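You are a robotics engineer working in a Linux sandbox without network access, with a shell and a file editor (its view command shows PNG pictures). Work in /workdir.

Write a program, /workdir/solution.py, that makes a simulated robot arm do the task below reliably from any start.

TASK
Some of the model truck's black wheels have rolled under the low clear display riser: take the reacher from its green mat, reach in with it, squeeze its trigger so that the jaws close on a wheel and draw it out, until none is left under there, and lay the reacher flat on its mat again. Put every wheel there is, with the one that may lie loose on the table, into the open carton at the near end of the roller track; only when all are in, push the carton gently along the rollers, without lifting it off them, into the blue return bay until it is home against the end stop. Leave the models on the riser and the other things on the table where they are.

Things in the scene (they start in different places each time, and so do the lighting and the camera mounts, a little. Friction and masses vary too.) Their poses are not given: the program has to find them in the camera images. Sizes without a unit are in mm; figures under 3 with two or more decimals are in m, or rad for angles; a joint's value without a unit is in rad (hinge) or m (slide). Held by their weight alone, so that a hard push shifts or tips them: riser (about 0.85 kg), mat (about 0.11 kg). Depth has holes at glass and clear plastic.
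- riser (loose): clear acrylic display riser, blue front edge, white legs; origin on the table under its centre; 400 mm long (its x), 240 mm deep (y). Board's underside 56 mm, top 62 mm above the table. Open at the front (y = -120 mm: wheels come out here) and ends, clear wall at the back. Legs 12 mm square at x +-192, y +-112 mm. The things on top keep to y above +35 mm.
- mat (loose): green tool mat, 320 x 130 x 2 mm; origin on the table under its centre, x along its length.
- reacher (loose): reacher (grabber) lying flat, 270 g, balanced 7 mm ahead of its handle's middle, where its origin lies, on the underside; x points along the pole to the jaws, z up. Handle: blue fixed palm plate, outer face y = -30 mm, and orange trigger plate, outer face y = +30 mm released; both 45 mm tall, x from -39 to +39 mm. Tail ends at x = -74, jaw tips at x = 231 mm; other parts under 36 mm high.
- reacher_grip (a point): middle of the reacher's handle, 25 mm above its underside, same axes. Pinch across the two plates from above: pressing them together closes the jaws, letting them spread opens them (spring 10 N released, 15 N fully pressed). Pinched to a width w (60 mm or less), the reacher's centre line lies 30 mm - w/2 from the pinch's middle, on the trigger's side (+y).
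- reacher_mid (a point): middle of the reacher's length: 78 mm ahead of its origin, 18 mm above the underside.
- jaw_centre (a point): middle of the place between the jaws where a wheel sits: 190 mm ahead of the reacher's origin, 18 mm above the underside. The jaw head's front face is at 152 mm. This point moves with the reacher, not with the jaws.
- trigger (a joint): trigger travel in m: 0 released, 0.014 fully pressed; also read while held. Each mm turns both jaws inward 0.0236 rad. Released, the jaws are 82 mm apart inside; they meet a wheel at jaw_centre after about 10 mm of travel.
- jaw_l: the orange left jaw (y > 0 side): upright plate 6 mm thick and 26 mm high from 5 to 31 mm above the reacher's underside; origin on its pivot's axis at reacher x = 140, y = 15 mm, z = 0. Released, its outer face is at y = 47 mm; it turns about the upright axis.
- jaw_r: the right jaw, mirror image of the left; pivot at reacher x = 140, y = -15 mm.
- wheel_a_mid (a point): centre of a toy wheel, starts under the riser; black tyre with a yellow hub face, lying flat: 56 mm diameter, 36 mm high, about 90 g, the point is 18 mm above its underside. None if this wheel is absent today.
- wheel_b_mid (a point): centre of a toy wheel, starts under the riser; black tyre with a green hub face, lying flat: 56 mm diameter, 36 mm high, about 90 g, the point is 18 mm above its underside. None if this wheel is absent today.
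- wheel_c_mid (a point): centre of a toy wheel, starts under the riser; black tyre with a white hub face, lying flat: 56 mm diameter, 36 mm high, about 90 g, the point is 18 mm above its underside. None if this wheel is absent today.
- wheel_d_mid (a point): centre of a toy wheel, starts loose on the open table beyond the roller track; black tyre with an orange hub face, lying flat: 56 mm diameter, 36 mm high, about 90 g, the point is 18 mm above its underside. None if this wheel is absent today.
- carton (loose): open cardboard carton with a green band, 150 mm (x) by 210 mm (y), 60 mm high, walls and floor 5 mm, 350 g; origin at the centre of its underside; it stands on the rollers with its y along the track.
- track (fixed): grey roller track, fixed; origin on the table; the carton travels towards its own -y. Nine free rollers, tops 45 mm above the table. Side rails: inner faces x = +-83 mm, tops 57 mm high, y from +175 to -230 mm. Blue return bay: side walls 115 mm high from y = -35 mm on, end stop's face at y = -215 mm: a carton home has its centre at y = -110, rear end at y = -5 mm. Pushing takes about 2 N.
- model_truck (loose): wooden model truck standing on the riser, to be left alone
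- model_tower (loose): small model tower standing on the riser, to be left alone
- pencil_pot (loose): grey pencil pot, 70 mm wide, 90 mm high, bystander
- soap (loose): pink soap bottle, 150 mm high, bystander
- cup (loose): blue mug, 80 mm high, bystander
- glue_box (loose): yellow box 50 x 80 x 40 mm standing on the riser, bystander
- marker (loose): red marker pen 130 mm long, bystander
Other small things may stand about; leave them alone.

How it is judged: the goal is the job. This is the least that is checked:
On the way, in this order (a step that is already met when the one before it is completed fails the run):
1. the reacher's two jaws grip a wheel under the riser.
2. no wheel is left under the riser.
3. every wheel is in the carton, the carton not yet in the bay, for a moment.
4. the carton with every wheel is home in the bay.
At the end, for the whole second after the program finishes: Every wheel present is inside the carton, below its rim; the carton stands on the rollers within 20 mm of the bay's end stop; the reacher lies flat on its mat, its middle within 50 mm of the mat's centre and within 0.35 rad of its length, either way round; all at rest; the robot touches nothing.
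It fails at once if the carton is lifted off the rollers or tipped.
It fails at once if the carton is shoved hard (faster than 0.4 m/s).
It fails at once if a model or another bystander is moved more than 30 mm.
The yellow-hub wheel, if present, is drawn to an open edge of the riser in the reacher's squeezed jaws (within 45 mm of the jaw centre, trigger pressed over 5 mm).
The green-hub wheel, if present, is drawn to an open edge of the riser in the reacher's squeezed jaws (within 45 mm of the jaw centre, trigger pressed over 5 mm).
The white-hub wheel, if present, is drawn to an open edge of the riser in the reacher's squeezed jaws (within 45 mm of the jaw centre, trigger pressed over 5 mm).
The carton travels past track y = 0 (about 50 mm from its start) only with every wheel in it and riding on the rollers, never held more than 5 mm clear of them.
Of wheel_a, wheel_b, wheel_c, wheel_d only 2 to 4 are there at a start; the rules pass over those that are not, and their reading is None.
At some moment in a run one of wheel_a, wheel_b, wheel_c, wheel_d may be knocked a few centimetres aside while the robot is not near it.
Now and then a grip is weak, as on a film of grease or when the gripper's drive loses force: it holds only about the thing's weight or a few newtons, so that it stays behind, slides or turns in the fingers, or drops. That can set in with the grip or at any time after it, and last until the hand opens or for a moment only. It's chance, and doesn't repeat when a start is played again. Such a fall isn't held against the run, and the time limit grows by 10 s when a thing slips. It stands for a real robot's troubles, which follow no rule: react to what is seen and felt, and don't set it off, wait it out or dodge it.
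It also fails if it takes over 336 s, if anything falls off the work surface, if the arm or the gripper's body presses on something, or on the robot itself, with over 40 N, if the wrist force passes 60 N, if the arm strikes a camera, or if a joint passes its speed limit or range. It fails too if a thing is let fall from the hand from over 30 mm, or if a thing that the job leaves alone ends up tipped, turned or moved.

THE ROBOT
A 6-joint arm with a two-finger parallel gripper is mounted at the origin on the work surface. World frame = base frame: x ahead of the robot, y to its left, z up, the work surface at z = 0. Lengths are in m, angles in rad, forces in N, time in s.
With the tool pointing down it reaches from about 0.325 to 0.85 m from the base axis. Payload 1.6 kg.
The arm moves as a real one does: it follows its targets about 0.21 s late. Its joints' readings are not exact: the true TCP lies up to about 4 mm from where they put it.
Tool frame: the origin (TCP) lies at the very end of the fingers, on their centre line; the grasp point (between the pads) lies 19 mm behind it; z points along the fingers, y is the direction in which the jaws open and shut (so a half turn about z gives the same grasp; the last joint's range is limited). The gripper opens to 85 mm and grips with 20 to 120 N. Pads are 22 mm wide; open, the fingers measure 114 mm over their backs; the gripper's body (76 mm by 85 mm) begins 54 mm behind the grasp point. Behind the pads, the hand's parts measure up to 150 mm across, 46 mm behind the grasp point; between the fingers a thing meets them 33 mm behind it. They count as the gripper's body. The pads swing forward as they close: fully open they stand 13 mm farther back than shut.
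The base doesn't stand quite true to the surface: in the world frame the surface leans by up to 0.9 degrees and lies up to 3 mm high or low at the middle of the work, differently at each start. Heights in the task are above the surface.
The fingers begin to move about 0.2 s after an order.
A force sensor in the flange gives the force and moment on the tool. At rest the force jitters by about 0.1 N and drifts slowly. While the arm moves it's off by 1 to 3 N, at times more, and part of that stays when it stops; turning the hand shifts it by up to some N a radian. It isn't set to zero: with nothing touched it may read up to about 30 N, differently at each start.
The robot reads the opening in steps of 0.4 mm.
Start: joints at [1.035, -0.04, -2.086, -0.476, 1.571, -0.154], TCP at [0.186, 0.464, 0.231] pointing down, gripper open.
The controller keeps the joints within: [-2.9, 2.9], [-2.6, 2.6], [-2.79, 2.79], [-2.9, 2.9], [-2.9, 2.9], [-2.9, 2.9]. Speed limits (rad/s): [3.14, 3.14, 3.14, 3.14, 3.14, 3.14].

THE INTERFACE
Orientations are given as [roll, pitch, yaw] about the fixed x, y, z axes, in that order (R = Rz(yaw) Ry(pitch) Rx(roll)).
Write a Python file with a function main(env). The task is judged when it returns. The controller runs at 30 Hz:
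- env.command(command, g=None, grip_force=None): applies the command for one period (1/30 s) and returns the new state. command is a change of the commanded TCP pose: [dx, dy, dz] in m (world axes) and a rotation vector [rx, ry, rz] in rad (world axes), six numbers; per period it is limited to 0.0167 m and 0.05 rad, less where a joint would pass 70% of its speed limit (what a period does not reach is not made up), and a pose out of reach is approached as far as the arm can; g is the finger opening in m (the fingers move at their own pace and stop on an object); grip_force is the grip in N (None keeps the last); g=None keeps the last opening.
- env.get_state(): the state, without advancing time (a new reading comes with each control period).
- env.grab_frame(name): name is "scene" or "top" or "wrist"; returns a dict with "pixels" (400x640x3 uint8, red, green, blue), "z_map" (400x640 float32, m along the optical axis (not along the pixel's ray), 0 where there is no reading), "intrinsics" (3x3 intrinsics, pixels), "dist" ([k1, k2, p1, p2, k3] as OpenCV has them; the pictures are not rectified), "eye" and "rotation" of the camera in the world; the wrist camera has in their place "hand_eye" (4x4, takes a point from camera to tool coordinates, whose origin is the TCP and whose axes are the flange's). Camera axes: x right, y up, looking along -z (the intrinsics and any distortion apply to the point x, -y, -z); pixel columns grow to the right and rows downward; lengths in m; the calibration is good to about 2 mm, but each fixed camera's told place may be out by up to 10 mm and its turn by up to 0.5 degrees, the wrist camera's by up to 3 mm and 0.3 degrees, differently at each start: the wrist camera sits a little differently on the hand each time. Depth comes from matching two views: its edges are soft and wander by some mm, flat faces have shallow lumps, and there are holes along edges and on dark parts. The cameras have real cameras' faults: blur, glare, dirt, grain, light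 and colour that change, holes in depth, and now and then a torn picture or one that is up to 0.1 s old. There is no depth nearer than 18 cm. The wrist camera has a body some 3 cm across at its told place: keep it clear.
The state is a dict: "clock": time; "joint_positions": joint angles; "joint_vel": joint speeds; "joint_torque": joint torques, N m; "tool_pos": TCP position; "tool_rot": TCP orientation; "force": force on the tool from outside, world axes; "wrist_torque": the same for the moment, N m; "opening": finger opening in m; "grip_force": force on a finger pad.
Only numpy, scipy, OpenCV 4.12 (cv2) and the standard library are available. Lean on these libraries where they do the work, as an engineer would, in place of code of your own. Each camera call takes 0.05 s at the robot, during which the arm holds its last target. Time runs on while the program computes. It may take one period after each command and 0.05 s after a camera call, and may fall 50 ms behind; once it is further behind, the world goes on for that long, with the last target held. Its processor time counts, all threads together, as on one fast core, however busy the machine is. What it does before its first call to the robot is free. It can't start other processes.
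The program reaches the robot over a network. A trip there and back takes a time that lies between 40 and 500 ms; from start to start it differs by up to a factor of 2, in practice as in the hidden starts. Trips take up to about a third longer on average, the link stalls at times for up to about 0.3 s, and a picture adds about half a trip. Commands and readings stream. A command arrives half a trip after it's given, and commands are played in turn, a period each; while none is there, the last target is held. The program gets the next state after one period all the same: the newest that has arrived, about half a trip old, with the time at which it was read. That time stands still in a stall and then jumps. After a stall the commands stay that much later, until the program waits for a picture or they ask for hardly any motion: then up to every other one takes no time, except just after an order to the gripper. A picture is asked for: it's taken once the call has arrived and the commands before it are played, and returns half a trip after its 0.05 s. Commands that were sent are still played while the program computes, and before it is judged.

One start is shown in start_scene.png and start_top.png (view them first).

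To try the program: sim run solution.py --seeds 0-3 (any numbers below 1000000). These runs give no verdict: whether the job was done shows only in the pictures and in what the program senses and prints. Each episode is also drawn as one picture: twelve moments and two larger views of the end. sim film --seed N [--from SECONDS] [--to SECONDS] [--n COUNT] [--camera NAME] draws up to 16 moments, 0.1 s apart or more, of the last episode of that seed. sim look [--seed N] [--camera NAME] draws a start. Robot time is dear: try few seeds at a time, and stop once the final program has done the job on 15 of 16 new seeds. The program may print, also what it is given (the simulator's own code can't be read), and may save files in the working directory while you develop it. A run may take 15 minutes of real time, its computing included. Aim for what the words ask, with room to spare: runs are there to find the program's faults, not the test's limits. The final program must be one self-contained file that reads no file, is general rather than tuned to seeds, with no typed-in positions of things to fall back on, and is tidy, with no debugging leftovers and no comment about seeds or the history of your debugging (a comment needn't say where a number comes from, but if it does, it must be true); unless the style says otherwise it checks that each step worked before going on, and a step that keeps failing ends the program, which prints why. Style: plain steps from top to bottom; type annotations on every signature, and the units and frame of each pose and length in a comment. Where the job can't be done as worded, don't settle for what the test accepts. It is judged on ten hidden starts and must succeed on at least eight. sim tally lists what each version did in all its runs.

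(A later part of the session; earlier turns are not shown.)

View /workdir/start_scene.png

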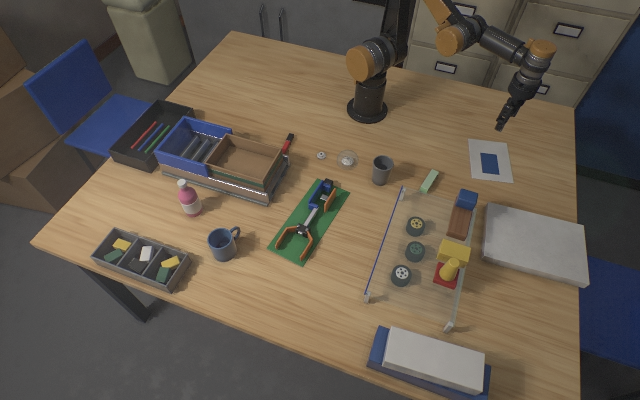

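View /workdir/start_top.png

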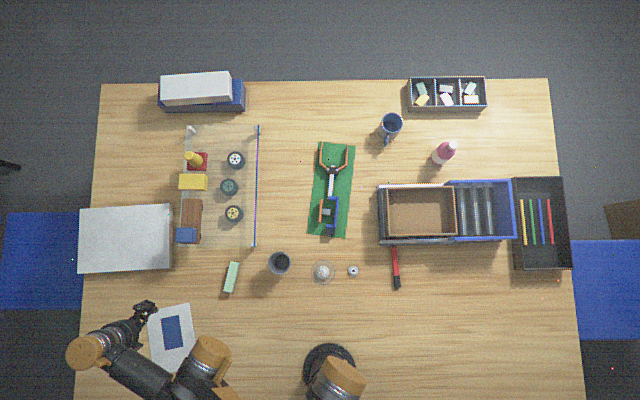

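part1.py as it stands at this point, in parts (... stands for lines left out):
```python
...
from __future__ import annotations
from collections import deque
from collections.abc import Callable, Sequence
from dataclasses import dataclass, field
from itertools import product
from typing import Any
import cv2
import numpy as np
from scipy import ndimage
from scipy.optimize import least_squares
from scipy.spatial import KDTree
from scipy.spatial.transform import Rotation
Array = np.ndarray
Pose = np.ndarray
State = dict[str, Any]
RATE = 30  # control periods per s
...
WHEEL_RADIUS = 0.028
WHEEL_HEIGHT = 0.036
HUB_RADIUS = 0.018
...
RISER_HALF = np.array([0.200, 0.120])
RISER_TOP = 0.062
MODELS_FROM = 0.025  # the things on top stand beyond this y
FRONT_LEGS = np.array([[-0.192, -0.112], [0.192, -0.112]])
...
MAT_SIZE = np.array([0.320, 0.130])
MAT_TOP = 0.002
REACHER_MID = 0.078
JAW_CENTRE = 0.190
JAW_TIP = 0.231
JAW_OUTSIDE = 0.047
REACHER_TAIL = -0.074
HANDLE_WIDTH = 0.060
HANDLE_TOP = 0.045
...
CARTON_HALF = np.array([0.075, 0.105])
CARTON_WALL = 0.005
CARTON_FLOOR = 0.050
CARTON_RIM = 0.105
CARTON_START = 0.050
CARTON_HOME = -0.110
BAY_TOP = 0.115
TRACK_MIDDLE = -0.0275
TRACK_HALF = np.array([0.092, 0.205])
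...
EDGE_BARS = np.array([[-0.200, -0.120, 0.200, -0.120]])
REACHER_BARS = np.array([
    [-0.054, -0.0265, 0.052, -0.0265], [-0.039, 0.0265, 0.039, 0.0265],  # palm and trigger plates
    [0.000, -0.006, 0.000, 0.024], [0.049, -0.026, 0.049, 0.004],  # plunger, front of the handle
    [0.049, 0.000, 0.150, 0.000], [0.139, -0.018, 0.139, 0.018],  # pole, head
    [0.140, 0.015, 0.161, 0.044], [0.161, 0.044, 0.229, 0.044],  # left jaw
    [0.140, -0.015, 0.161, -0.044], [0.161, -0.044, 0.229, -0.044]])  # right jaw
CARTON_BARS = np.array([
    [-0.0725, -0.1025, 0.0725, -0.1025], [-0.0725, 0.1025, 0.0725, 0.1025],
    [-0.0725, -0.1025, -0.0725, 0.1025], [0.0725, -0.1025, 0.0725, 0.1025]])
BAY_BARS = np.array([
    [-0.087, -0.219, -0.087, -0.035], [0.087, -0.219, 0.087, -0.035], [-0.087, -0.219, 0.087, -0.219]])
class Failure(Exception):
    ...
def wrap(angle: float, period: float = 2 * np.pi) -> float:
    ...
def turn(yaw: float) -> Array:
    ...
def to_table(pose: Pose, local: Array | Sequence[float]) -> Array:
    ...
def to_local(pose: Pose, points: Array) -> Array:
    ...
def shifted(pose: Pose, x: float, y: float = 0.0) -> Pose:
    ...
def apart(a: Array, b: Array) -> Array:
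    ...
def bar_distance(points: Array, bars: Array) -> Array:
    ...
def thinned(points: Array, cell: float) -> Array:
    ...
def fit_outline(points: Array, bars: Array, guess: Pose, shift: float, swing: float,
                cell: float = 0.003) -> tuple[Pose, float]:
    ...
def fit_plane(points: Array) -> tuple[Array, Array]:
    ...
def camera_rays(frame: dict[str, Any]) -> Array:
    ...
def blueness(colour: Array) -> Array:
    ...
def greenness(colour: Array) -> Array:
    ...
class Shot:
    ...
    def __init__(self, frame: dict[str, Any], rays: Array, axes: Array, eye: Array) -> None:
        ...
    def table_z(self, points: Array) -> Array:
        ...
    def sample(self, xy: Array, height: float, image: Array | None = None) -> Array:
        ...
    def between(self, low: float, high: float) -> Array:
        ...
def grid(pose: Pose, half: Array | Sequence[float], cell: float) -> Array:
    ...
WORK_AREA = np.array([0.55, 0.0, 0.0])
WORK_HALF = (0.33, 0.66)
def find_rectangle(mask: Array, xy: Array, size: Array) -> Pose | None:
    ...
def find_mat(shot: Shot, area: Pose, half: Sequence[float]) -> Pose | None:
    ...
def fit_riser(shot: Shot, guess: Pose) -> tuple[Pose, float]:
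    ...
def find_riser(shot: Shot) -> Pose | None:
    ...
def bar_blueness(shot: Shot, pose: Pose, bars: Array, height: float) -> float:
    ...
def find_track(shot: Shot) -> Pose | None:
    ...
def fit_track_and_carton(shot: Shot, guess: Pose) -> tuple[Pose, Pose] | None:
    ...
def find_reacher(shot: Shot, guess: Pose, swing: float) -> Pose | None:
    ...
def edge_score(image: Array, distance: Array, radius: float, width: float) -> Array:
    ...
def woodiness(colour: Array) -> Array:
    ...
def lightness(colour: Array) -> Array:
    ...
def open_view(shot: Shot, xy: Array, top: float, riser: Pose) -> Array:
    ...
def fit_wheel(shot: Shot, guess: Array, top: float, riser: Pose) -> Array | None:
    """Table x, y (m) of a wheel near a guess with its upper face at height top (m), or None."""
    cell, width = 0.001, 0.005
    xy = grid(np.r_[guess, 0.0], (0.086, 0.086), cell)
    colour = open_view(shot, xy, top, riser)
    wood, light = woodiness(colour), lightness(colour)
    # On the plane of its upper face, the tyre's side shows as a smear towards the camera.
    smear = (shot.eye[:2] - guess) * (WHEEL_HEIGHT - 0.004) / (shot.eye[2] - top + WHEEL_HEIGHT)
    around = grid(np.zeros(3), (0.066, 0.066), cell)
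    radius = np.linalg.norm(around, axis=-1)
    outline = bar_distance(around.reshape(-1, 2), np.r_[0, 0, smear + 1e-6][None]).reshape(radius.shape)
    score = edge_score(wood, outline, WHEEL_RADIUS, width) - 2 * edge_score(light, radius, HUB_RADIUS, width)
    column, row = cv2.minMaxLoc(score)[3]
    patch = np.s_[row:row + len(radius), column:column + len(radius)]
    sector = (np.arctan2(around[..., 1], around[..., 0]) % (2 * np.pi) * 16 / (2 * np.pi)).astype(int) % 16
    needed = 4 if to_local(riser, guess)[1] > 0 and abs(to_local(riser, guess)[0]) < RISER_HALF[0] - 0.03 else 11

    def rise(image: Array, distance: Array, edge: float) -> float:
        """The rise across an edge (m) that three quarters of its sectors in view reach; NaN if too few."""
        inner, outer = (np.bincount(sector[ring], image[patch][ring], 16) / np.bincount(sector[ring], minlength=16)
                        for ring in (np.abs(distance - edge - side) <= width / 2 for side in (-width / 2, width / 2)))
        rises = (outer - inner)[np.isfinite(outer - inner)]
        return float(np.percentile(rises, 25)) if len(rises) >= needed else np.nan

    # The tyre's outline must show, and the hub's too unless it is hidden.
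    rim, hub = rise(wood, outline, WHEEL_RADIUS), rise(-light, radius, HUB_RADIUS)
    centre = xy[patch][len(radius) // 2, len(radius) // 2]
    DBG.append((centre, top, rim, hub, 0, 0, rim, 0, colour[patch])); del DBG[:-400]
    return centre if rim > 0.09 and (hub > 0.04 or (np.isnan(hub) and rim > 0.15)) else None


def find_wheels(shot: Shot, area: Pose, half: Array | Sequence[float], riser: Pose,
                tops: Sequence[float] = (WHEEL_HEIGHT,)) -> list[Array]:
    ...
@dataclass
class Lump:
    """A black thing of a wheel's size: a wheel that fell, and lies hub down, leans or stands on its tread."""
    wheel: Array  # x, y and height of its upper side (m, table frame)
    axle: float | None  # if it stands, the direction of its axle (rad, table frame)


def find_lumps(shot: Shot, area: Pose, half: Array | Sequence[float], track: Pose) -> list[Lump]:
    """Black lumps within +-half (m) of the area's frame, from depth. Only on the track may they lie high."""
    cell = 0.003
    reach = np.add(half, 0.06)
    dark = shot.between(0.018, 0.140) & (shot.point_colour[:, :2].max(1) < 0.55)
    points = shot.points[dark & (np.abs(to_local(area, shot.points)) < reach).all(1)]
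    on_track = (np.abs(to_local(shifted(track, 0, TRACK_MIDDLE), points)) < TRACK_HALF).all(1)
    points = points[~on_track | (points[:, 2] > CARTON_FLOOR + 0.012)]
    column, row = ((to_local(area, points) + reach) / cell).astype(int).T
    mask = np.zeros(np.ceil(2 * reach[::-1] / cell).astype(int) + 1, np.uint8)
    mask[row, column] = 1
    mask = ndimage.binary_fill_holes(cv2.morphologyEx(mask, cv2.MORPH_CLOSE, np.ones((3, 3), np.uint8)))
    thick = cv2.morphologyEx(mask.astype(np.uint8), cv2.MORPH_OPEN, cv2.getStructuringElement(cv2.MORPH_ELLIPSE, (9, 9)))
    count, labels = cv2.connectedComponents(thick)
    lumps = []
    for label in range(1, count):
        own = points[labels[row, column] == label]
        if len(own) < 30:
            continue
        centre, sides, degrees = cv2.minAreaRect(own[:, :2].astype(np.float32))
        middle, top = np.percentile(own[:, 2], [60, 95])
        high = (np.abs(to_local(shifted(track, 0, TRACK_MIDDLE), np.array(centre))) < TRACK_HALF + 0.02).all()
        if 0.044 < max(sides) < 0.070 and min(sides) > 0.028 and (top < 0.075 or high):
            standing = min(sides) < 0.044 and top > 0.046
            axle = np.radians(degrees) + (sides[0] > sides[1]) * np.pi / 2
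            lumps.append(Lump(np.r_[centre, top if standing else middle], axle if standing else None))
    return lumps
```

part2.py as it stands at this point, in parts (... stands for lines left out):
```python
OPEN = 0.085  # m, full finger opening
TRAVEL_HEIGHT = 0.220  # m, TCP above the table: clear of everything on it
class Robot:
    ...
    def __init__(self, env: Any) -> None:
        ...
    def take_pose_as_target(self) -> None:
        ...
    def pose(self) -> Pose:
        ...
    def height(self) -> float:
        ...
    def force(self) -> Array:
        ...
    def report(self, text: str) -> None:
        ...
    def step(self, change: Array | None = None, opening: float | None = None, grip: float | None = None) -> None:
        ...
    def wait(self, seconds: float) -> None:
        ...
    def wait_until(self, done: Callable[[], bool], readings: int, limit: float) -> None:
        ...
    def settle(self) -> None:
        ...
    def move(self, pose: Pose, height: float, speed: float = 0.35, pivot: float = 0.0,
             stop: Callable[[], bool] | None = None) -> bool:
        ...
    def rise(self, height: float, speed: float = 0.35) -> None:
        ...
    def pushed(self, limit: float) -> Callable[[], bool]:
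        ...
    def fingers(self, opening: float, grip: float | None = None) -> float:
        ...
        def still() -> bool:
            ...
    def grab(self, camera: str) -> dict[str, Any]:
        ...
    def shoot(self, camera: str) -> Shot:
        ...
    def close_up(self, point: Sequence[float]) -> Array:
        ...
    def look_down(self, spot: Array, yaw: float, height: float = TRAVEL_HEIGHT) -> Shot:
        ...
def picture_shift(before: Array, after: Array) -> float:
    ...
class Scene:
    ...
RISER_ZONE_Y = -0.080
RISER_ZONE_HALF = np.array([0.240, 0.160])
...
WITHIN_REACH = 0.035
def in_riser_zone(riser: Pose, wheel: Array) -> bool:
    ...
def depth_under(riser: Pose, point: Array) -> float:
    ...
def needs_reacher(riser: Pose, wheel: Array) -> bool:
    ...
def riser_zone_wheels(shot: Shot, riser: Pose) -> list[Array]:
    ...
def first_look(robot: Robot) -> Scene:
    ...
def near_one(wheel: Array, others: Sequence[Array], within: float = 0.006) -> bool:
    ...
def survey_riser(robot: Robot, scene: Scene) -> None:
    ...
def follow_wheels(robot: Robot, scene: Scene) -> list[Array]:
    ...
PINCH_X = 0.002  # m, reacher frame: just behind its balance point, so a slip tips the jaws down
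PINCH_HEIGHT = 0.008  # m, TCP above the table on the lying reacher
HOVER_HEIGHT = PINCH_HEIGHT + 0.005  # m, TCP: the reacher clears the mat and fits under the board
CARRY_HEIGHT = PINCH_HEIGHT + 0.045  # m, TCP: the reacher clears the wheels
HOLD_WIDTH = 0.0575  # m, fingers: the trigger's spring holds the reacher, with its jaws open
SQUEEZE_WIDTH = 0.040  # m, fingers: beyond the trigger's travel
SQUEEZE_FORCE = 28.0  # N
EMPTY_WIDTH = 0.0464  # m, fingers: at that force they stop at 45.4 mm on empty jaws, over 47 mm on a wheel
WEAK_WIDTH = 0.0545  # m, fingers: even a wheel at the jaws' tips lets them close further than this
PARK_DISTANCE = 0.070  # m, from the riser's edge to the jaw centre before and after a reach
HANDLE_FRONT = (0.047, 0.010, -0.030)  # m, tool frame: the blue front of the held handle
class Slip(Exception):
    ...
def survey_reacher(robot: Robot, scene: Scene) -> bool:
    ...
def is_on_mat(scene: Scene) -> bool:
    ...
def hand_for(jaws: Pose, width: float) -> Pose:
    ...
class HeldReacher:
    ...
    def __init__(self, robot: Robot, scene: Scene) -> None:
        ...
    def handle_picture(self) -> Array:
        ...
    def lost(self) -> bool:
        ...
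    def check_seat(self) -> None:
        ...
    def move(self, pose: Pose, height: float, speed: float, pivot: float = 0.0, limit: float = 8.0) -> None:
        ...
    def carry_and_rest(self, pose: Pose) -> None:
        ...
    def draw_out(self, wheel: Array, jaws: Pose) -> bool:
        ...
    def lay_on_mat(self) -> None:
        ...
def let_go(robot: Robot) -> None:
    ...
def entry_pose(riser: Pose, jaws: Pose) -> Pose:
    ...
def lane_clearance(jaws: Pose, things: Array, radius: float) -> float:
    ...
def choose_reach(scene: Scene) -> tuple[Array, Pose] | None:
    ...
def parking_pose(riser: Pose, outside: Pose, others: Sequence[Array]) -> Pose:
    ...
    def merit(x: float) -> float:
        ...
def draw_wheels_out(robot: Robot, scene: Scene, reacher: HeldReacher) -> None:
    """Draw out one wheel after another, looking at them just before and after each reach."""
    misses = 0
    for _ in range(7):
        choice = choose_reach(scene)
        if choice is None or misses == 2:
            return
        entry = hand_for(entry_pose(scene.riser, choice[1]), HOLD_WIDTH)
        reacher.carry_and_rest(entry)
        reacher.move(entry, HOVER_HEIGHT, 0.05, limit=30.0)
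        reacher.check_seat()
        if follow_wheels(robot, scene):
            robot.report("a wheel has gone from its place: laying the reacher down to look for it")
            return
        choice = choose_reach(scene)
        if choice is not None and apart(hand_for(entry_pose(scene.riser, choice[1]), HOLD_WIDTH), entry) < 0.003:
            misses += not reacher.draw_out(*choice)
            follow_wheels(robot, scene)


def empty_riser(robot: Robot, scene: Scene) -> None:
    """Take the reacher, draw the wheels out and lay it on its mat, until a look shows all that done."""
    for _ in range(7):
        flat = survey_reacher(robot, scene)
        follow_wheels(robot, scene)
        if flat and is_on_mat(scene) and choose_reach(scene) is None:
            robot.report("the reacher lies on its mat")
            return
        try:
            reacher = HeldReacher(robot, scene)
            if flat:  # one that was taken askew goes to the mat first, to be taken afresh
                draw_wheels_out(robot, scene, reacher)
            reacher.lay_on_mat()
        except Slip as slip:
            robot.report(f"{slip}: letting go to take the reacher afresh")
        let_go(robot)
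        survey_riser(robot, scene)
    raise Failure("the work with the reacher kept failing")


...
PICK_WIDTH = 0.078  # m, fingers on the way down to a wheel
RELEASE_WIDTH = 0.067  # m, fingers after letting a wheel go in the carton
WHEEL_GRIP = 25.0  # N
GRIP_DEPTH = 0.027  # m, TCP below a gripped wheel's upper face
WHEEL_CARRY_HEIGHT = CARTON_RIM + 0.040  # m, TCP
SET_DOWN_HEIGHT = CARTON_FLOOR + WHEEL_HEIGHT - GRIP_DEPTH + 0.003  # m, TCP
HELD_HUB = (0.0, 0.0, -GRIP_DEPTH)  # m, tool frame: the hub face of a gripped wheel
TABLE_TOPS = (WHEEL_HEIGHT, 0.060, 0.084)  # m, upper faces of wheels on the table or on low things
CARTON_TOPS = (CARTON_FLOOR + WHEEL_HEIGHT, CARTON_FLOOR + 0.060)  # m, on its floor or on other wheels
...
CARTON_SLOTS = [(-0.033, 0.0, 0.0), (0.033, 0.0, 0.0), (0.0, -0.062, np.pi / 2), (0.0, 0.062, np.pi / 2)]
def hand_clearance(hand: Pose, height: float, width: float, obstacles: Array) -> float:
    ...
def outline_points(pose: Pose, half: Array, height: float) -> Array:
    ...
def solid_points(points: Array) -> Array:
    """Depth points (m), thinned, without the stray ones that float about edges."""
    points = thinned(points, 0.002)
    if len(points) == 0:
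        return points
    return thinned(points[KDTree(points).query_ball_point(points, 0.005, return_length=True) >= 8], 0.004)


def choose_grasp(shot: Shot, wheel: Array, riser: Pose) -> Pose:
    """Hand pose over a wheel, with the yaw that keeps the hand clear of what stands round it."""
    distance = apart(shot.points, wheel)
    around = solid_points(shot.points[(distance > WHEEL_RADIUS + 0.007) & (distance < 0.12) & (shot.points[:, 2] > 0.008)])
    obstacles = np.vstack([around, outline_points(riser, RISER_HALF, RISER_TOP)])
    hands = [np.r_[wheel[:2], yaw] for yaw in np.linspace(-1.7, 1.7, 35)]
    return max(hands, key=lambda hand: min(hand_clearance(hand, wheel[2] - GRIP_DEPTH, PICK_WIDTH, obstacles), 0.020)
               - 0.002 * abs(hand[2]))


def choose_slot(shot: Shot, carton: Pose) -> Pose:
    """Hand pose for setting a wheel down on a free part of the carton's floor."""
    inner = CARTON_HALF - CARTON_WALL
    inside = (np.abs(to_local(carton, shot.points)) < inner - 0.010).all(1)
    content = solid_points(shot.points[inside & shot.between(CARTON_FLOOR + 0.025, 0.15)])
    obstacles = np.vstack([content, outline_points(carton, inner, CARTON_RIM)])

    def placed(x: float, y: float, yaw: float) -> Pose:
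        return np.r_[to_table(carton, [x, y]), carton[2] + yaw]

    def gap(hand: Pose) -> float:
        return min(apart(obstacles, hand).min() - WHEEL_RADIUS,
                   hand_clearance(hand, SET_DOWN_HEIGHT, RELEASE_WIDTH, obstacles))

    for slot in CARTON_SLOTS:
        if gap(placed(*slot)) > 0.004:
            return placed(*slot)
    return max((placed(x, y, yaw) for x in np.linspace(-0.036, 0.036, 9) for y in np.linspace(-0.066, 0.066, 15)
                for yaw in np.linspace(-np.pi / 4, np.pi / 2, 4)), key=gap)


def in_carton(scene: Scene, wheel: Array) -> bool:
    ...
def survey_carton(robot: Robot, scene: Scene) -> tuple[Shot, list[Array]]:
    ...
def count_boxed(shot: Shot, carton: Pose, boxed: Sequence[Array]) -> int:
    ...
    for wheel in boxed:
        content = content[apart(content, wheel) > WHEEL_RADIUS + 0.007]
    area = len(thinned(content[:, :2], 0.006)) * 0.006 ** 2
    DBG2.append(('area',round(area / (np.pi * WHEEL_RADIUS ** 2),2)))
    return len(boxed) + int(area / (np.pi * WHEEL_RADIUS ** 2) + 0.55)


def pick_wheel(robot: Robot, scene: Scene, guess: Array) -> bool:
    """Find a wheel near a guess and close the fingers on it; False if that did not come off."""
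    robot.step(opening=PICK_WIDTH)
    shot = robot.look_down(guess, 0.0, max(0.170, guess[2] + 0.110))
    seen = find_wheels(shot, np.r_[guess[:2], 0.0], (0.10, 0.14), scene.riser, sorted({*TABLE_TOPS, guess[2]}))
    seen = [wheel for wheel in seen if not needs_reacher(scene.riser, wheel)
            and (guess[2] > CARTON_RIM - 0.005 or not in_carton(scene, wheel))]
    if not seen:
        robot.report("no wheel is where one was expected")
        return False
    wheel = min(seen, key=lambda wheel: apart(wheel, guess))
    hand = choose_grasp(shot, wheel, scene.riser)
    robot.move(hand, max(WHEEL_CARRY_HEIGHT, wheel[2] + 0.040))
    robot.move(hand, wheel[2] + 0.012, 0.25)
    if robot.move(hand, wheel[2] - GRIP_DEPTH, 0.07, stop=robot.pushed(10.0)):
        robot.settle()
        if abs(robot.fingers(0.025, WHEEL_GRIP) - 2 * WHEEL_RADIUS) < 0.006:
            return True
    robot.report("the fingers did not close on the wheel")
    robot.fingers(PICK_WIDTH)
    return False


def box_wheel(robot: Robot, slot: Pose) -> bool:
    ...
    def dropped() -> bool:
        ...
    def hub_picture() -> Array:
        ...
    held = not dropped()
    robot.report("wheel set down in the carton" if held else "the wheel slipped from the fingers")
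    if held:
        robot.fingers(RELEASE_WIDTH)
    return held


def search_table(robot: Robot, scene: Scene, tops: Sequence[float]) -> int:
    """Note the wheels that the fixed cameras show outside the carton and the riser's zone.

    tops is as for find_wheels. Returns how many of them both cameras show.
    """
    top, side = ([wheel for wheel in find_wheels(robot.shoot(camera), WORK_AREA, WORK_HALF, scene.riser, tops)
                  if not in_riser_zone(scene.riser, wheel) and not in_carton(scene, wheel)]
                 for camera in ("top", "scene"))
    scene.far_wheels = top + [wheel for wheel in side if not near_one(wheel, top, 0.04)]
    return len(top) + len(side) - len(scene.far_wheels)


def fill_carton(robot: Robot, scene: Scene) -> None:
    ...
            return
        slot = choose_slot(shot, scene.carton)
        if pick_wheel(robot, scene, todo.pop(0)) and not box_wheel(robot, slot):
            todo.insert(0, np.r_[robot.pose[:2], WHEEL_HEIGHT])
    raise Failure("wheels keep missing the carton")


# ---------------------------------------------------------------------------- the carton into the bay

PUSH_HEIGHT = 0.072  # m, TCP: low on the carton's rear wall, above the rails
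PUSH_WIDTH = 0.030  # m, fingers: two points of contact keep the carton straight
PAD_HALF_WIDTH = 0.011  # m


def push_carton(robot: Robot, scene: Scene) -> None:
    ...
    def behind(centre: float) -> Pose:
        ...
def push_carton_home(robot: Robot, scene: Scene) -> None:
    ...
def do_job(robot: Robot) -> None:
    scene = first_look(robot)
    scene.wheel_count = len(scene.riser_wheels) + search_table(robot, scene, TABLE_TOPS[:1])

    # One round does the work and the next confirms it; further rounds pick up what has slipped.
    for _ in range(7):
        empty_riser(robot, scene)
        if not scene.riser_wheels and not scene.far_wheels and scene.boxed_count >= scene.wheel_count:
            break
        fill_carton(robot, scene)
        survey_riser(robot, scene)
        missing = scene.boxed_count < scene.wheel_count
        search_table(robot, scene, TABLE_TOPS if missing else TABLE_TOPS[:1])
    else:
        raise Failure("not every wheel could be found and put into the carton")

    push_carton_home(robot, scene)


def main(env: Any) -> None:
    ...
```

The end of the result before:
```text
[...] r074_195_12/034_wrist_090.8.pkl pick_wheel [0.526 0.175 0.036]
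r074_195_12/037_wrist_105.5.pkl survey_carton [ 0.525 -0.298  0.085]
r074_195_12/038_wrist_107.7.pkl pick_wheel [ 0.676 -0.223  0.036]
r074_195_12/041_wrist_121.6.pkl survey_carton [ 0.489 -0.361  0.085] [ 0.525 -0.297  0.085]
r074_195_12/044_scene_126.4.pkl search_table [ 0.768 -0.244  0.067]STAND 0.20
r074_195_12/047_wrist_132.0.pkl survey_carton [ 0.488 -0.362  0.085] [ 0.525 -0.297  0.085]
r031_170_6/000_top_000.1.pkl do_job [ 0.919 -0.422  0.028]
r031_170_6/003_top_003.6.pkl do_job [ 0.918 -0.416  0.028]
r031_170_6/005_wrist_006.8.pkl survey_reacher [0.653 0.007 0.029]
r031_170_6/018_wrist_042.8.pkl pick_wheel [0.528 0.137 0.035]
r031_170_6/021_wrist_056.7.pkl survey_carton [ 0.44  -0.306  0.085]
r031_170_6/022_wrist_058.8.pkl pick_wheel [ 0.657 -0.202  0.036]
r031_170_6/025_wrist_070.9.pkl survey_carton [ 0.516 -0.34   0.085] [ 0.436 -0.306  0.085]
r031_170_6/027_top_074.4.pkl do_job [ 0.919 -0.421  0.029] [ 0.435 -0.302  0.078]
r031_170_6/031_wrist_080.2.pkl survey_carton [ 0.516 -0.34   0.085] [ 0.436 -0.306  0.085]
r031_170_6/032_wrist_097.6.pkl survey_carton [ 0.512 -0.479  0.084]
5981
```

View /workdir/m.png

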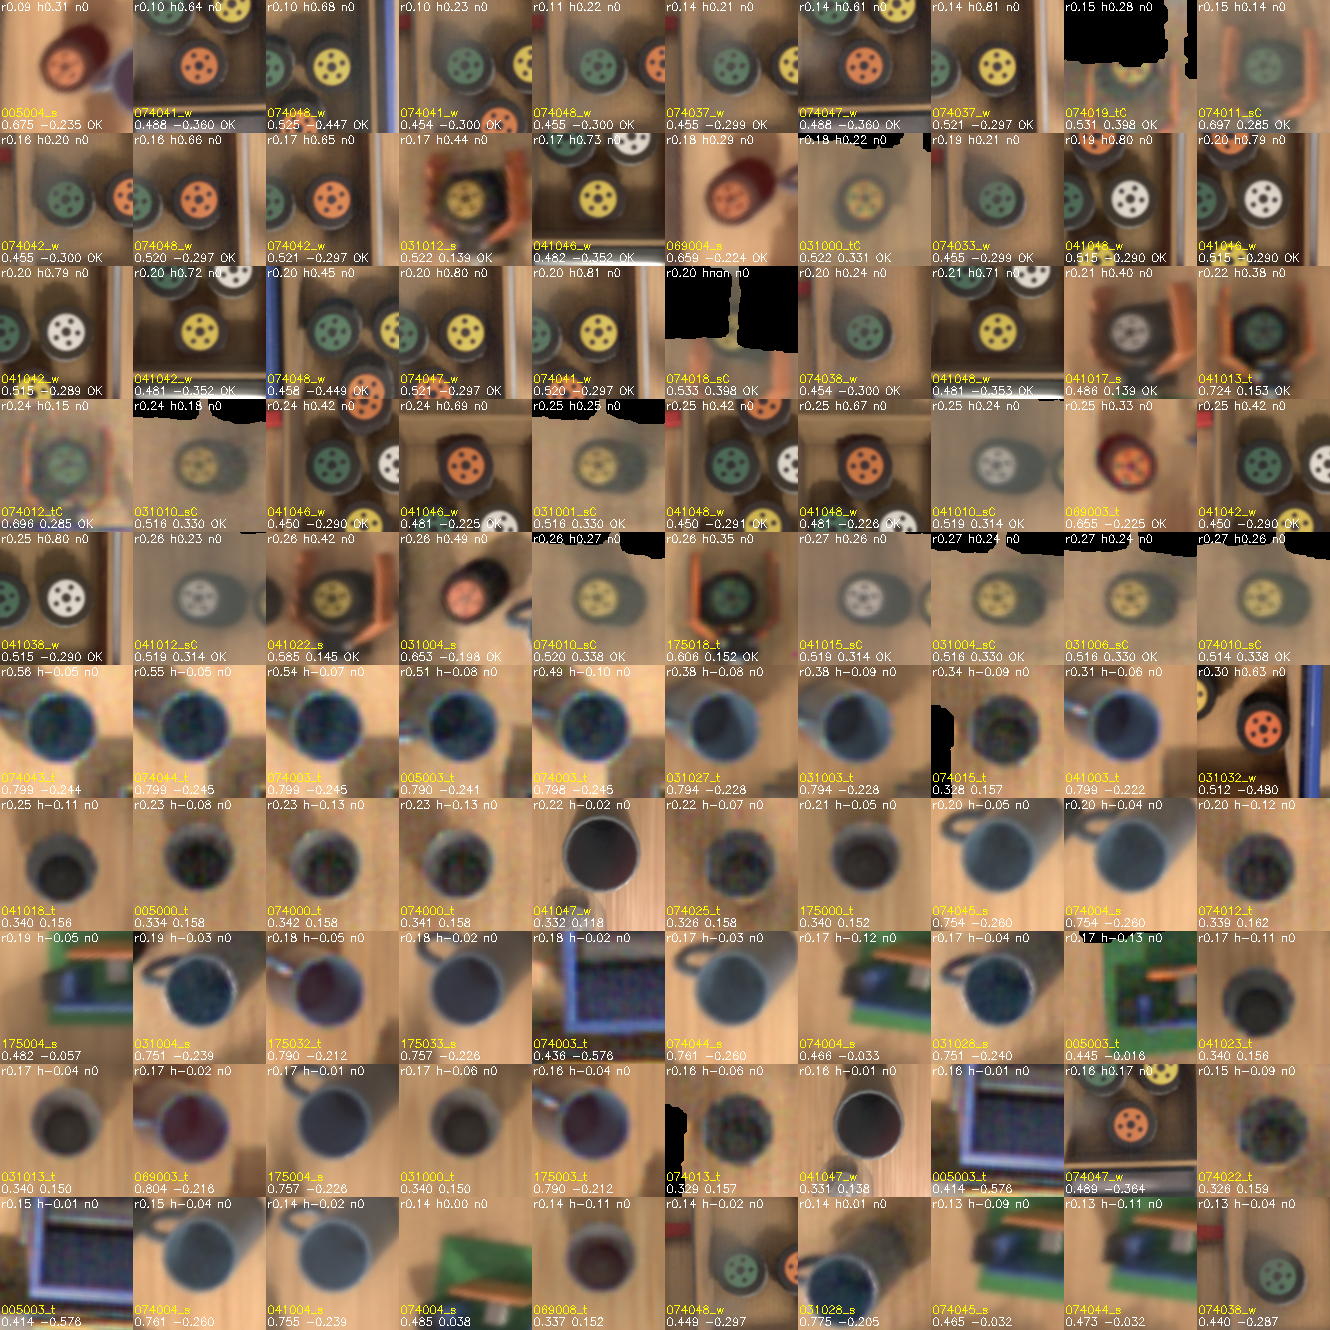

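```bash
cd /workdir; python3 - <<'E'
s=open('part1.py').read()
def rep(a,b):
    global s
    assert s.count(a)==1,(a,s.count(a)); s=s.replace(a,b)
rep('''    return centre if rim > 0.09 and (hub > 0.04 or (np.isnan(hub) and rim > 0.15)) else None''','''    shows = rim > 0.15 if np.isnan(hub) else (rim > 0.09 and hub > 0.04) or (rim > 0.06 and hub > 0.2)
    return centre if shows else None''')
a=s.index("        middle, top = np.percentile")
s=s[:a]+'''        middle, top = np.percentile(own[:, 2], [60, 95])
        high = on_track(track, np.array(centre), 0.02)
        if not 0.047 < max(sides) < 0.070 or (top > 0.072 and not high):
            continue
        if min(sides) > 0.045:
            lumps.append(Lump(np.r_[centre, middle], None))
        elif min(sides) > 0.029 and top > 0.050:
            lumps.append(Lump(np.r_[centre, top], np.radians(degrees) + (sides[0] > sides[1]) * np.pi / 2))
    return lumps
'''
rep('''    on_track = (np.abs(to_local(shifted(track, 0, TRACK_MIDDLE), points)) < TRACK_HALF).all(1)
    points = points[~on_track | (points[:, 2] > CARTON_FLOOR + 0.012)]
''','''    points = points[~on_track(track, points, 0.0) | (points[:, 2] > CARTON_FLOOR + 0.012)]
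''')
rep("def find_lumps",'''def on_track(track: Pose, points: Array, margin: float) -> Array:
    """Which points (table frame) lie over the track or within a margin (m) of it."""
    return (np.abs(to_local(shifted(track, 0, TRACK_MIDDLE), points)) < TRACK_HALF + margin).all(-1)


def find_lumps''')
open('part1.py','w').write(s)

s=open('part2.py').read()
a=s.index("def choose_grasp"); b=s.index("def choose_slot")
s=s[:a]+'''def surroundings(shot: Shot, wheel: Array, riser: Pose) -> Array:
    """Points (m, table frame) of what stands round a wheel, with the riser's board, which gives no depth."""
    distance = apart(shot.points, wheel)
    around = shot.points[(distance > WHEEL_RADIUS + 0.007) & (distance < 0.13) & (shot.points[:, 2] > 0.008)]
    return np.vstack([solid_points(around), outline_points(riser, RISER_HALF, RISER_TOP)])


def choose_grasp(wheel: Array, obstacles: Array) -> Pose:
    """Hand pose over a wheel, with the yaw that keeps the hand clear of the obstacles (m, table frame)."""
    def merit(hand: Pose) -> float:
        return min(hand_clearance(hand, wheel[2] - GRIP_DEPTH, PICK_WIDTH, obstacles), 0.020) - 0.002 * abs(hand[2])

    return max((np.r_[wheel[:2], yaw] for yaw in np.linspace(-1.7, 1.7, 35)), key=merit)


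'''+s[b:]
a=s.index("def pick_wheel"); b=s.index("    robot.move(hand, max(WHEEL_CARRY")
s=s[:a]+'''def loose_wheels(shot: Shot, scene: Scene, area: Pose, half: Sequence[float], tops: Sequence[float]) -> list[Lump]:
    """The wheels in a wrist picture that the hand can get at, however they lie; area and tops as for find_wheels."""
    flat = find_wheels(shot, area, half, scene.riser, tops)
    fallen = [lump for lump in find_lumps(shot, area, half, scene.track) if not near_one(lump.wheel, flat, 0.035)]
    return [lump for lump in [Lump(wheel, None) for wheel in flat] + fallen
            if not needs_reacher(scene.riser, lump.wheel)
            and not (in_carton(scene, lump.wheel) and (lump.wheel[2] < CARTON_RIM - 0.002 or lump.axle is not None))]


def topple(robot: Robot, wheel: Array, axle: float, obstacles: Array) -> None:
    """Tip a standing wheel onto its face with the shut fingers, along its axle (rad) to the freer side."""
    hand, height = np.r_[wheel[:2], wrap(axle, np.pi)], wheel[2] - 0.016

    def room(side: float) -> float:
        landing = apart(obstacles, shifted(hand, 0.046 * side)).min() - WHEEL_RADIUS
        return min(landing, hand_clearance(shifted(hand, -0.040 * side), height, 0.0, obstacles))

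    side = max((1.0, -1.0), key=room)
    robot.report("tipping over a wheel that stands on its tread")
    robot.step(opening=0.0)
    robot.move(shifted(hand, -0.040 * side), WHEEL_CARRY_HEIGHT)
    if robot.move(robot.pose, height, 0.08, stop=robot.pushed(8.0)):
        robot.move(shifted(hand, 0.012 * side), height, 0.04, stop=robot.pushed(8.0))


def pick_wheel(robot: Robot, scene: Scene, guess: Array) -> bool:
    """Find a wheel near a guess and close the fingers on it; False if that did not come off."""
    for _ in range(3):
        robot.step(opening=PICK_WIDTH)
        shot = robot.look_down(guess, 0.0, max(0.170, guess[2] + 0.110))
        seen = loose_wheels(shot, scene, np.r_[guess[:2], 0.0], (0.09, 0.14), sorted({*TABLE_TOPS, guess[2]}))
        if not seen:
            robot.report("no wheel is where one was expected")
            return False
        found = min(seen, key=lambda lump: apart(lump.wheel, guess))
        wheel, obstacles = found.wheel, surroundings(shot, found.wheel, scene.riser)
        if found.axle is None:
            break
        topple(robot, wheel, found.axle, obstacles)
        guess = wheel
    else:
        return False
    hand = choose_grasp(wheel, obstacles)
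'''+s[b:]
a=s.index("def search_table"); b=s.index("# ---------------------------------------------------------------------------- the carton into")
s=s[:a]+'''def search_table(robot: Robot, scene: Scene) -> int:
    """Note the wheels that the fixed cameras show away from the riser; returns how many both of them show."""
    top, side = ([wheel for wheel in find_wheels(robot.shoot(camera), WORK_AREA, WORK_HALF, scene.riser)
                  if not in_riser_zone(scene.riser, wheel)] for camera in ("top", "scene"))
    scene.far_wheels = top + [wheel for wheel in side if not near_one(wheel, top, 0.04)]
    return len(top) + len(side) - len(scene.far_wheels)


def sweep_for_wheels(robot: Robot, scene: Scene) -> list[Array]:
    """Look the work area over with the wrist camera, quarter by quarter, until a lost wheel shows."""
    robot.report("searching the table for a lost wheel")
    for x, y in ((-0.11, -0.22), (0.13, -0.22), (0.13, 0.10), (-0.11, 0.10)):
        area = shifted(WORK_AREA, x, y)
        seen = loose_wheels(robot.look_down(area, 0.0, 0.300), scene, area, (0.14, 0.30), TABLE_TOPS)
        if seen:
            return [lump.wheel for lump in seen]
    return []


def fill_carton(robot: Robot, scene: Scene) -> None:
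    """Put the wheels that the hand can reach into the carton, counting them there after each."""
    todo = [wheel for wheel in scene.riser_wheels if not needs_reacher(scene.riser, wheel)] + scene.far_wheels
    hidden = sum(needs_reacher(scene.riser, wheel) for wheel in scene.riser_wheels)
    for _ in range(12):
        shot, boxed = survey_carton(robot, scene)
        if not todo:
            todo = [wheel for wheel in boxed if wheel[2] > CARTON_RIM - 0.002]  # lying on top of others
        if not todo and scene.boxed_count + hidden < scene.wheel_count:
            todo = sweep_for_wheels(robot, scene)
        if not todo:
            return
        slot = choose_slot(shot, scene.carton)
        if pick_wheel(robot, scene, todo.pop(0)) and not box_wheel(robot, slot):
            todo.insert(0, np.r_[robot.pose[:2], WHEEL_HEIGHT])
    raise Failure("the wheels could not be got into the carton")


'''+s[b:]
rep("search_table(robot, scene, TABLE_TOPS[:1])\n\n","search_table(robot, scene)\n\n")
rep('''        missing = scene.boxed_count < scene.wheel_count
        search_table(robot, scene, TABLE_TOPS if missing else TABLE_TOPS[:1])
''','''        search_table(robot, scene)
''')
rep("    for _ in range(7):\n        empty_riser","    for _ in range(4):\n        empty_riser")
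open('part2.py','w').write(s)
E
cat > exp.py <<'E'
def main(env):
    robot=Robot(env); scene=first_look(robot); search_table(robot,scene); survey_reacher(robot,scene)
    g=scene.far_wheels[0]; scene.riser_wheels=[]; scene.wheel_count=1; scene.far_wheels=[]
    pick_wheel(robot,scene,g)
    sp=to_table(scene.track,[0.03,0.185])
    robot.move(robot.pose,WHEEL_CARRY_HEIGHT); robot.move(np.r_[sp,0],WHEEL_CARRY_HEIGHT); robot.settle(); robot.fingers(OPEN); robot.wait(1)
    scene.far_wheels=[np.r_[sp,WHEEL_HEIGHT]]
    fill_carton(robot,scene)
E
cat part1.py part2.py exp.py hook.py > drop.py; sim run drop.py --seeds 2,3,5,6
```

```text
seed 2: ran (37.71 s, 4.31 s of it while the program computed)
  peaks (forces smoothed over 0.04 s; joint_speed as a share of its limit): {'wrist_N': 1.88, 'joint_speed': 0.45}
  printed:
    d/r005_051_14
    [  3.3 s] wheels under the riser: 1, before it: 0
    [ 22.1 s] wheels in the carton: 0 of 1
    [ 33.2 s] wheel set down in the carton
    [ 36.1 s] wheels in the carton: 1 of 1
    [('area', 0.0), (0.33, [12, -5]), ('area', 1.1)]
seed 3: stopped at 199.13 s: the arm or the gripper's body pressed on something with over 40 N (gripper body on soap_c3) (199.13 s, 25.44 s of it while the program computed)
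  peaks (forces smoothed over 0.04 s; joint_speed as a share of its limit): {'wrist_N': 43.51, 'joint_speed': 0.53}
  printed:
    d/r069_001_16
    [  3.2 s] wheels under the riser: 3, before it: 0
    [ 22.4 s] wheels in the carton: 0 of 1
    [ 24.4 s] no wheel is where one was expected
    [ 26.9 s] wheels in the carton: 0 of 1
    [ 26.9 s] searching the table for a lost wheel
    [ 35.0 s] tipping over a wheel that stands on its tread
    [ 44.9 s] tipping over a wheel that stands on its tread
    [ 54.6 s] tipping over a wheel that stands on its tread
    [ 64.5 s] wheels in the carton: 0 of 1
    [ 64.5 s] searching the table for a lost wheel
    [ 72.3 s] tipping over a wheel that stands on its tread
    [ 82.3 s] tipping over a wheel that stands on its tread
    [ 92.4 s] tipping over a wheel that stands on its tread
    [102.3 s] wheels in the carton: 0 of 1
    [102.3 s] searching the table for a lost wheel
    [110.3 s] tipping over a wheel that stands on its tread
    [120.5 s] tipping over a wheel that stands on its tread
    [130.4 s] tipping over a wheel that stands on its tread
    [140.3 s] wheels in the carton: 0 of 1
    [140.3 s] searching the table for a lost wheel
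    [147.7 s] tipping over a wheel that stands on its tread
    [157.6 s] tipping over a wheel that stands on its tread
    [167.8 s] tipping over a wheel that stands on its tread
    [177.8 s] wheels in the carton: 0 of 1
    [177.8 s] searching the table for a lost wheel
    [185.2 s] tipping over a wheel that stands on its tread
    [195.3 s] tipping over a wheel that stands on its tread
seed 5: ran (39.98 s, 4.88 s of it while the program computed)
  peaks (forces smoothed over 0.04 s; joint_speed as a share of its limit): {'wrist_N': 3.04, 'joint_speed': 0.53}
  printed:
    d/r031_170_15
    [  3.3 s] wheels under the riser: 1, before it: 0
    [ 22.6 s] wheels in the carton: 0 of 1
    [ 35.3 s] wheel set down in the carton
    [ 38.3 s] wheels in the carton: 1 of 1
    [('area', 0.0), (0.36, [20, 20]), ('area', 1.14)]
seed 6: ran (232.74 s, 25.82 s of it while the program computed)
  peaks (forces smoothed over 0.04 s; joint_speed as a share of its limit): {'wrist_N': 4.51, 'joint_speed': 0.45}
  printed:
    d/r074_195_13
    [  3.5 s] wheels under the riser: 2, before it: 0
    [ 22.1 s] wheels in the carton: 0 of 1
    [ 24.3 s] tipping over a wheel that stands on its tread
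    [ 32.3 s] no wheel is where one was expected
    [ 35.0 s] wheels in the carton: 0 of 1
    [ 35.0 s] searching the table for a lost wheel
    [ 40.1 s] tipping over a wheel that stands on its tread
    [ 50.7 s] no wheel is where one was expected
    [ 53.0 s] wheels in the carton: 0 of 1
    [ 53.0 s] searching the table for a lost wheel
    [ 57.9 s] tipping over a wheel that stands on its tread
    [ 68.6 s] no wheel is where one was expected
    [ 70.8 s] wheels in the carton: 0 of 1
    [ 70.8 s] searching the table for a lost wheel
    [ 75.8 s] tipping over a wheel that stands on its tread
    [ 86.5 s] no wheel is where one was expected
    [ 88.8 s] wheels in the carton: 0 of 1
    [ 88.8 s] searching the table for a lost wheel
    [ 94.0 s] tipping over a wheel that stands on its tread
    [104.7 s] no wheel is where one was expected
    [107.0 s] wheels in the carton: 0 of 1
    [107.0 s] searching the table for a lost wheel
    [112.2 s] tipping over a wheel that stands on its tread
    [122.9 s] no wheel is where one was expected
    [125.3 s] wheels in the carton: 0 of 1
    [125.3 s] searching the table for a lost wheel
    [130.7 s] tipping over a wheel that stands on its tread
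    [141.3 s] no wheel is where one was expected
    [143.7 s] wheels in the carton: 0 of 1
    [143.7 s] searching the table for a lost wheel
    [148.7 s] tipping over a wheel that stands on its tread
    [159.3 s] no wheel is where one was expected
    [161.7 s] wheels in the carton: 0 of 1
    [161.7 s] searching the table for a lost wheel
    [166.7 s] tipping over a wheel that stands on its tread
    [177.3 s] no wheel is where one was expected
    [179.8 s] wheels in the carton: 0 of 1
    [179.8 s] searching the table for a lost wheel
    [184.5 s] tipping over a wheel that stands on its tread
    [195.1 s] no wheel is where one was expected
    [197.5 s] wheels in the carton: 0 of 1
    [197.5 s] searching the table for a lost wheel
    [202.5 s] tipping over a wheel that stands on its tread
    [213.2 s] no wheel is where one was expected
    [215.5 s] wheels in the carton: 0 of 1
    [215.5 s] searching the table for a lost wheel
    [220.4 s] tipping over a wheel that stands on its tread
    [231.0 s] no wheel is where one was expected
    Traceback (most recent call last):
      File "/workdir/drop.py", line 1317, in main
        try: _main(e)
             ~~~~~^^^
      File "/workdir/drop.py", line 1298, in main
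        fill_carton(robot,scene)
        ~~~~~~~~~~~^^^^^^^^^^^^^
      File "/workdir/drop.py", line 1216, in fill_carton
        raise Failure("the wheels could not be got into the carton")
    program.Failure: the wheels could not be got into the carton
    
    [('area', 0.0), ('area', 0.0), ('area', 0.0), ('area', 0.0), ('area', 0.0), ('area', 0.0), ('area', 0.0), ('area', 0.0), ('area', 0.0), ('area', 0.0), ('area', 0.0), ('area', 0.0)]
seed 2 drawn, picture: /workdir/pics/film_19_2.png
seed 3 drawn, picture: /workdir/pics/film_19_3.png
seed 5 drawn, picture: /workdir/pics/film_19_5.png
seed 6 drawn, picture: /workdir/pics/film_19_6.png
4 run
```

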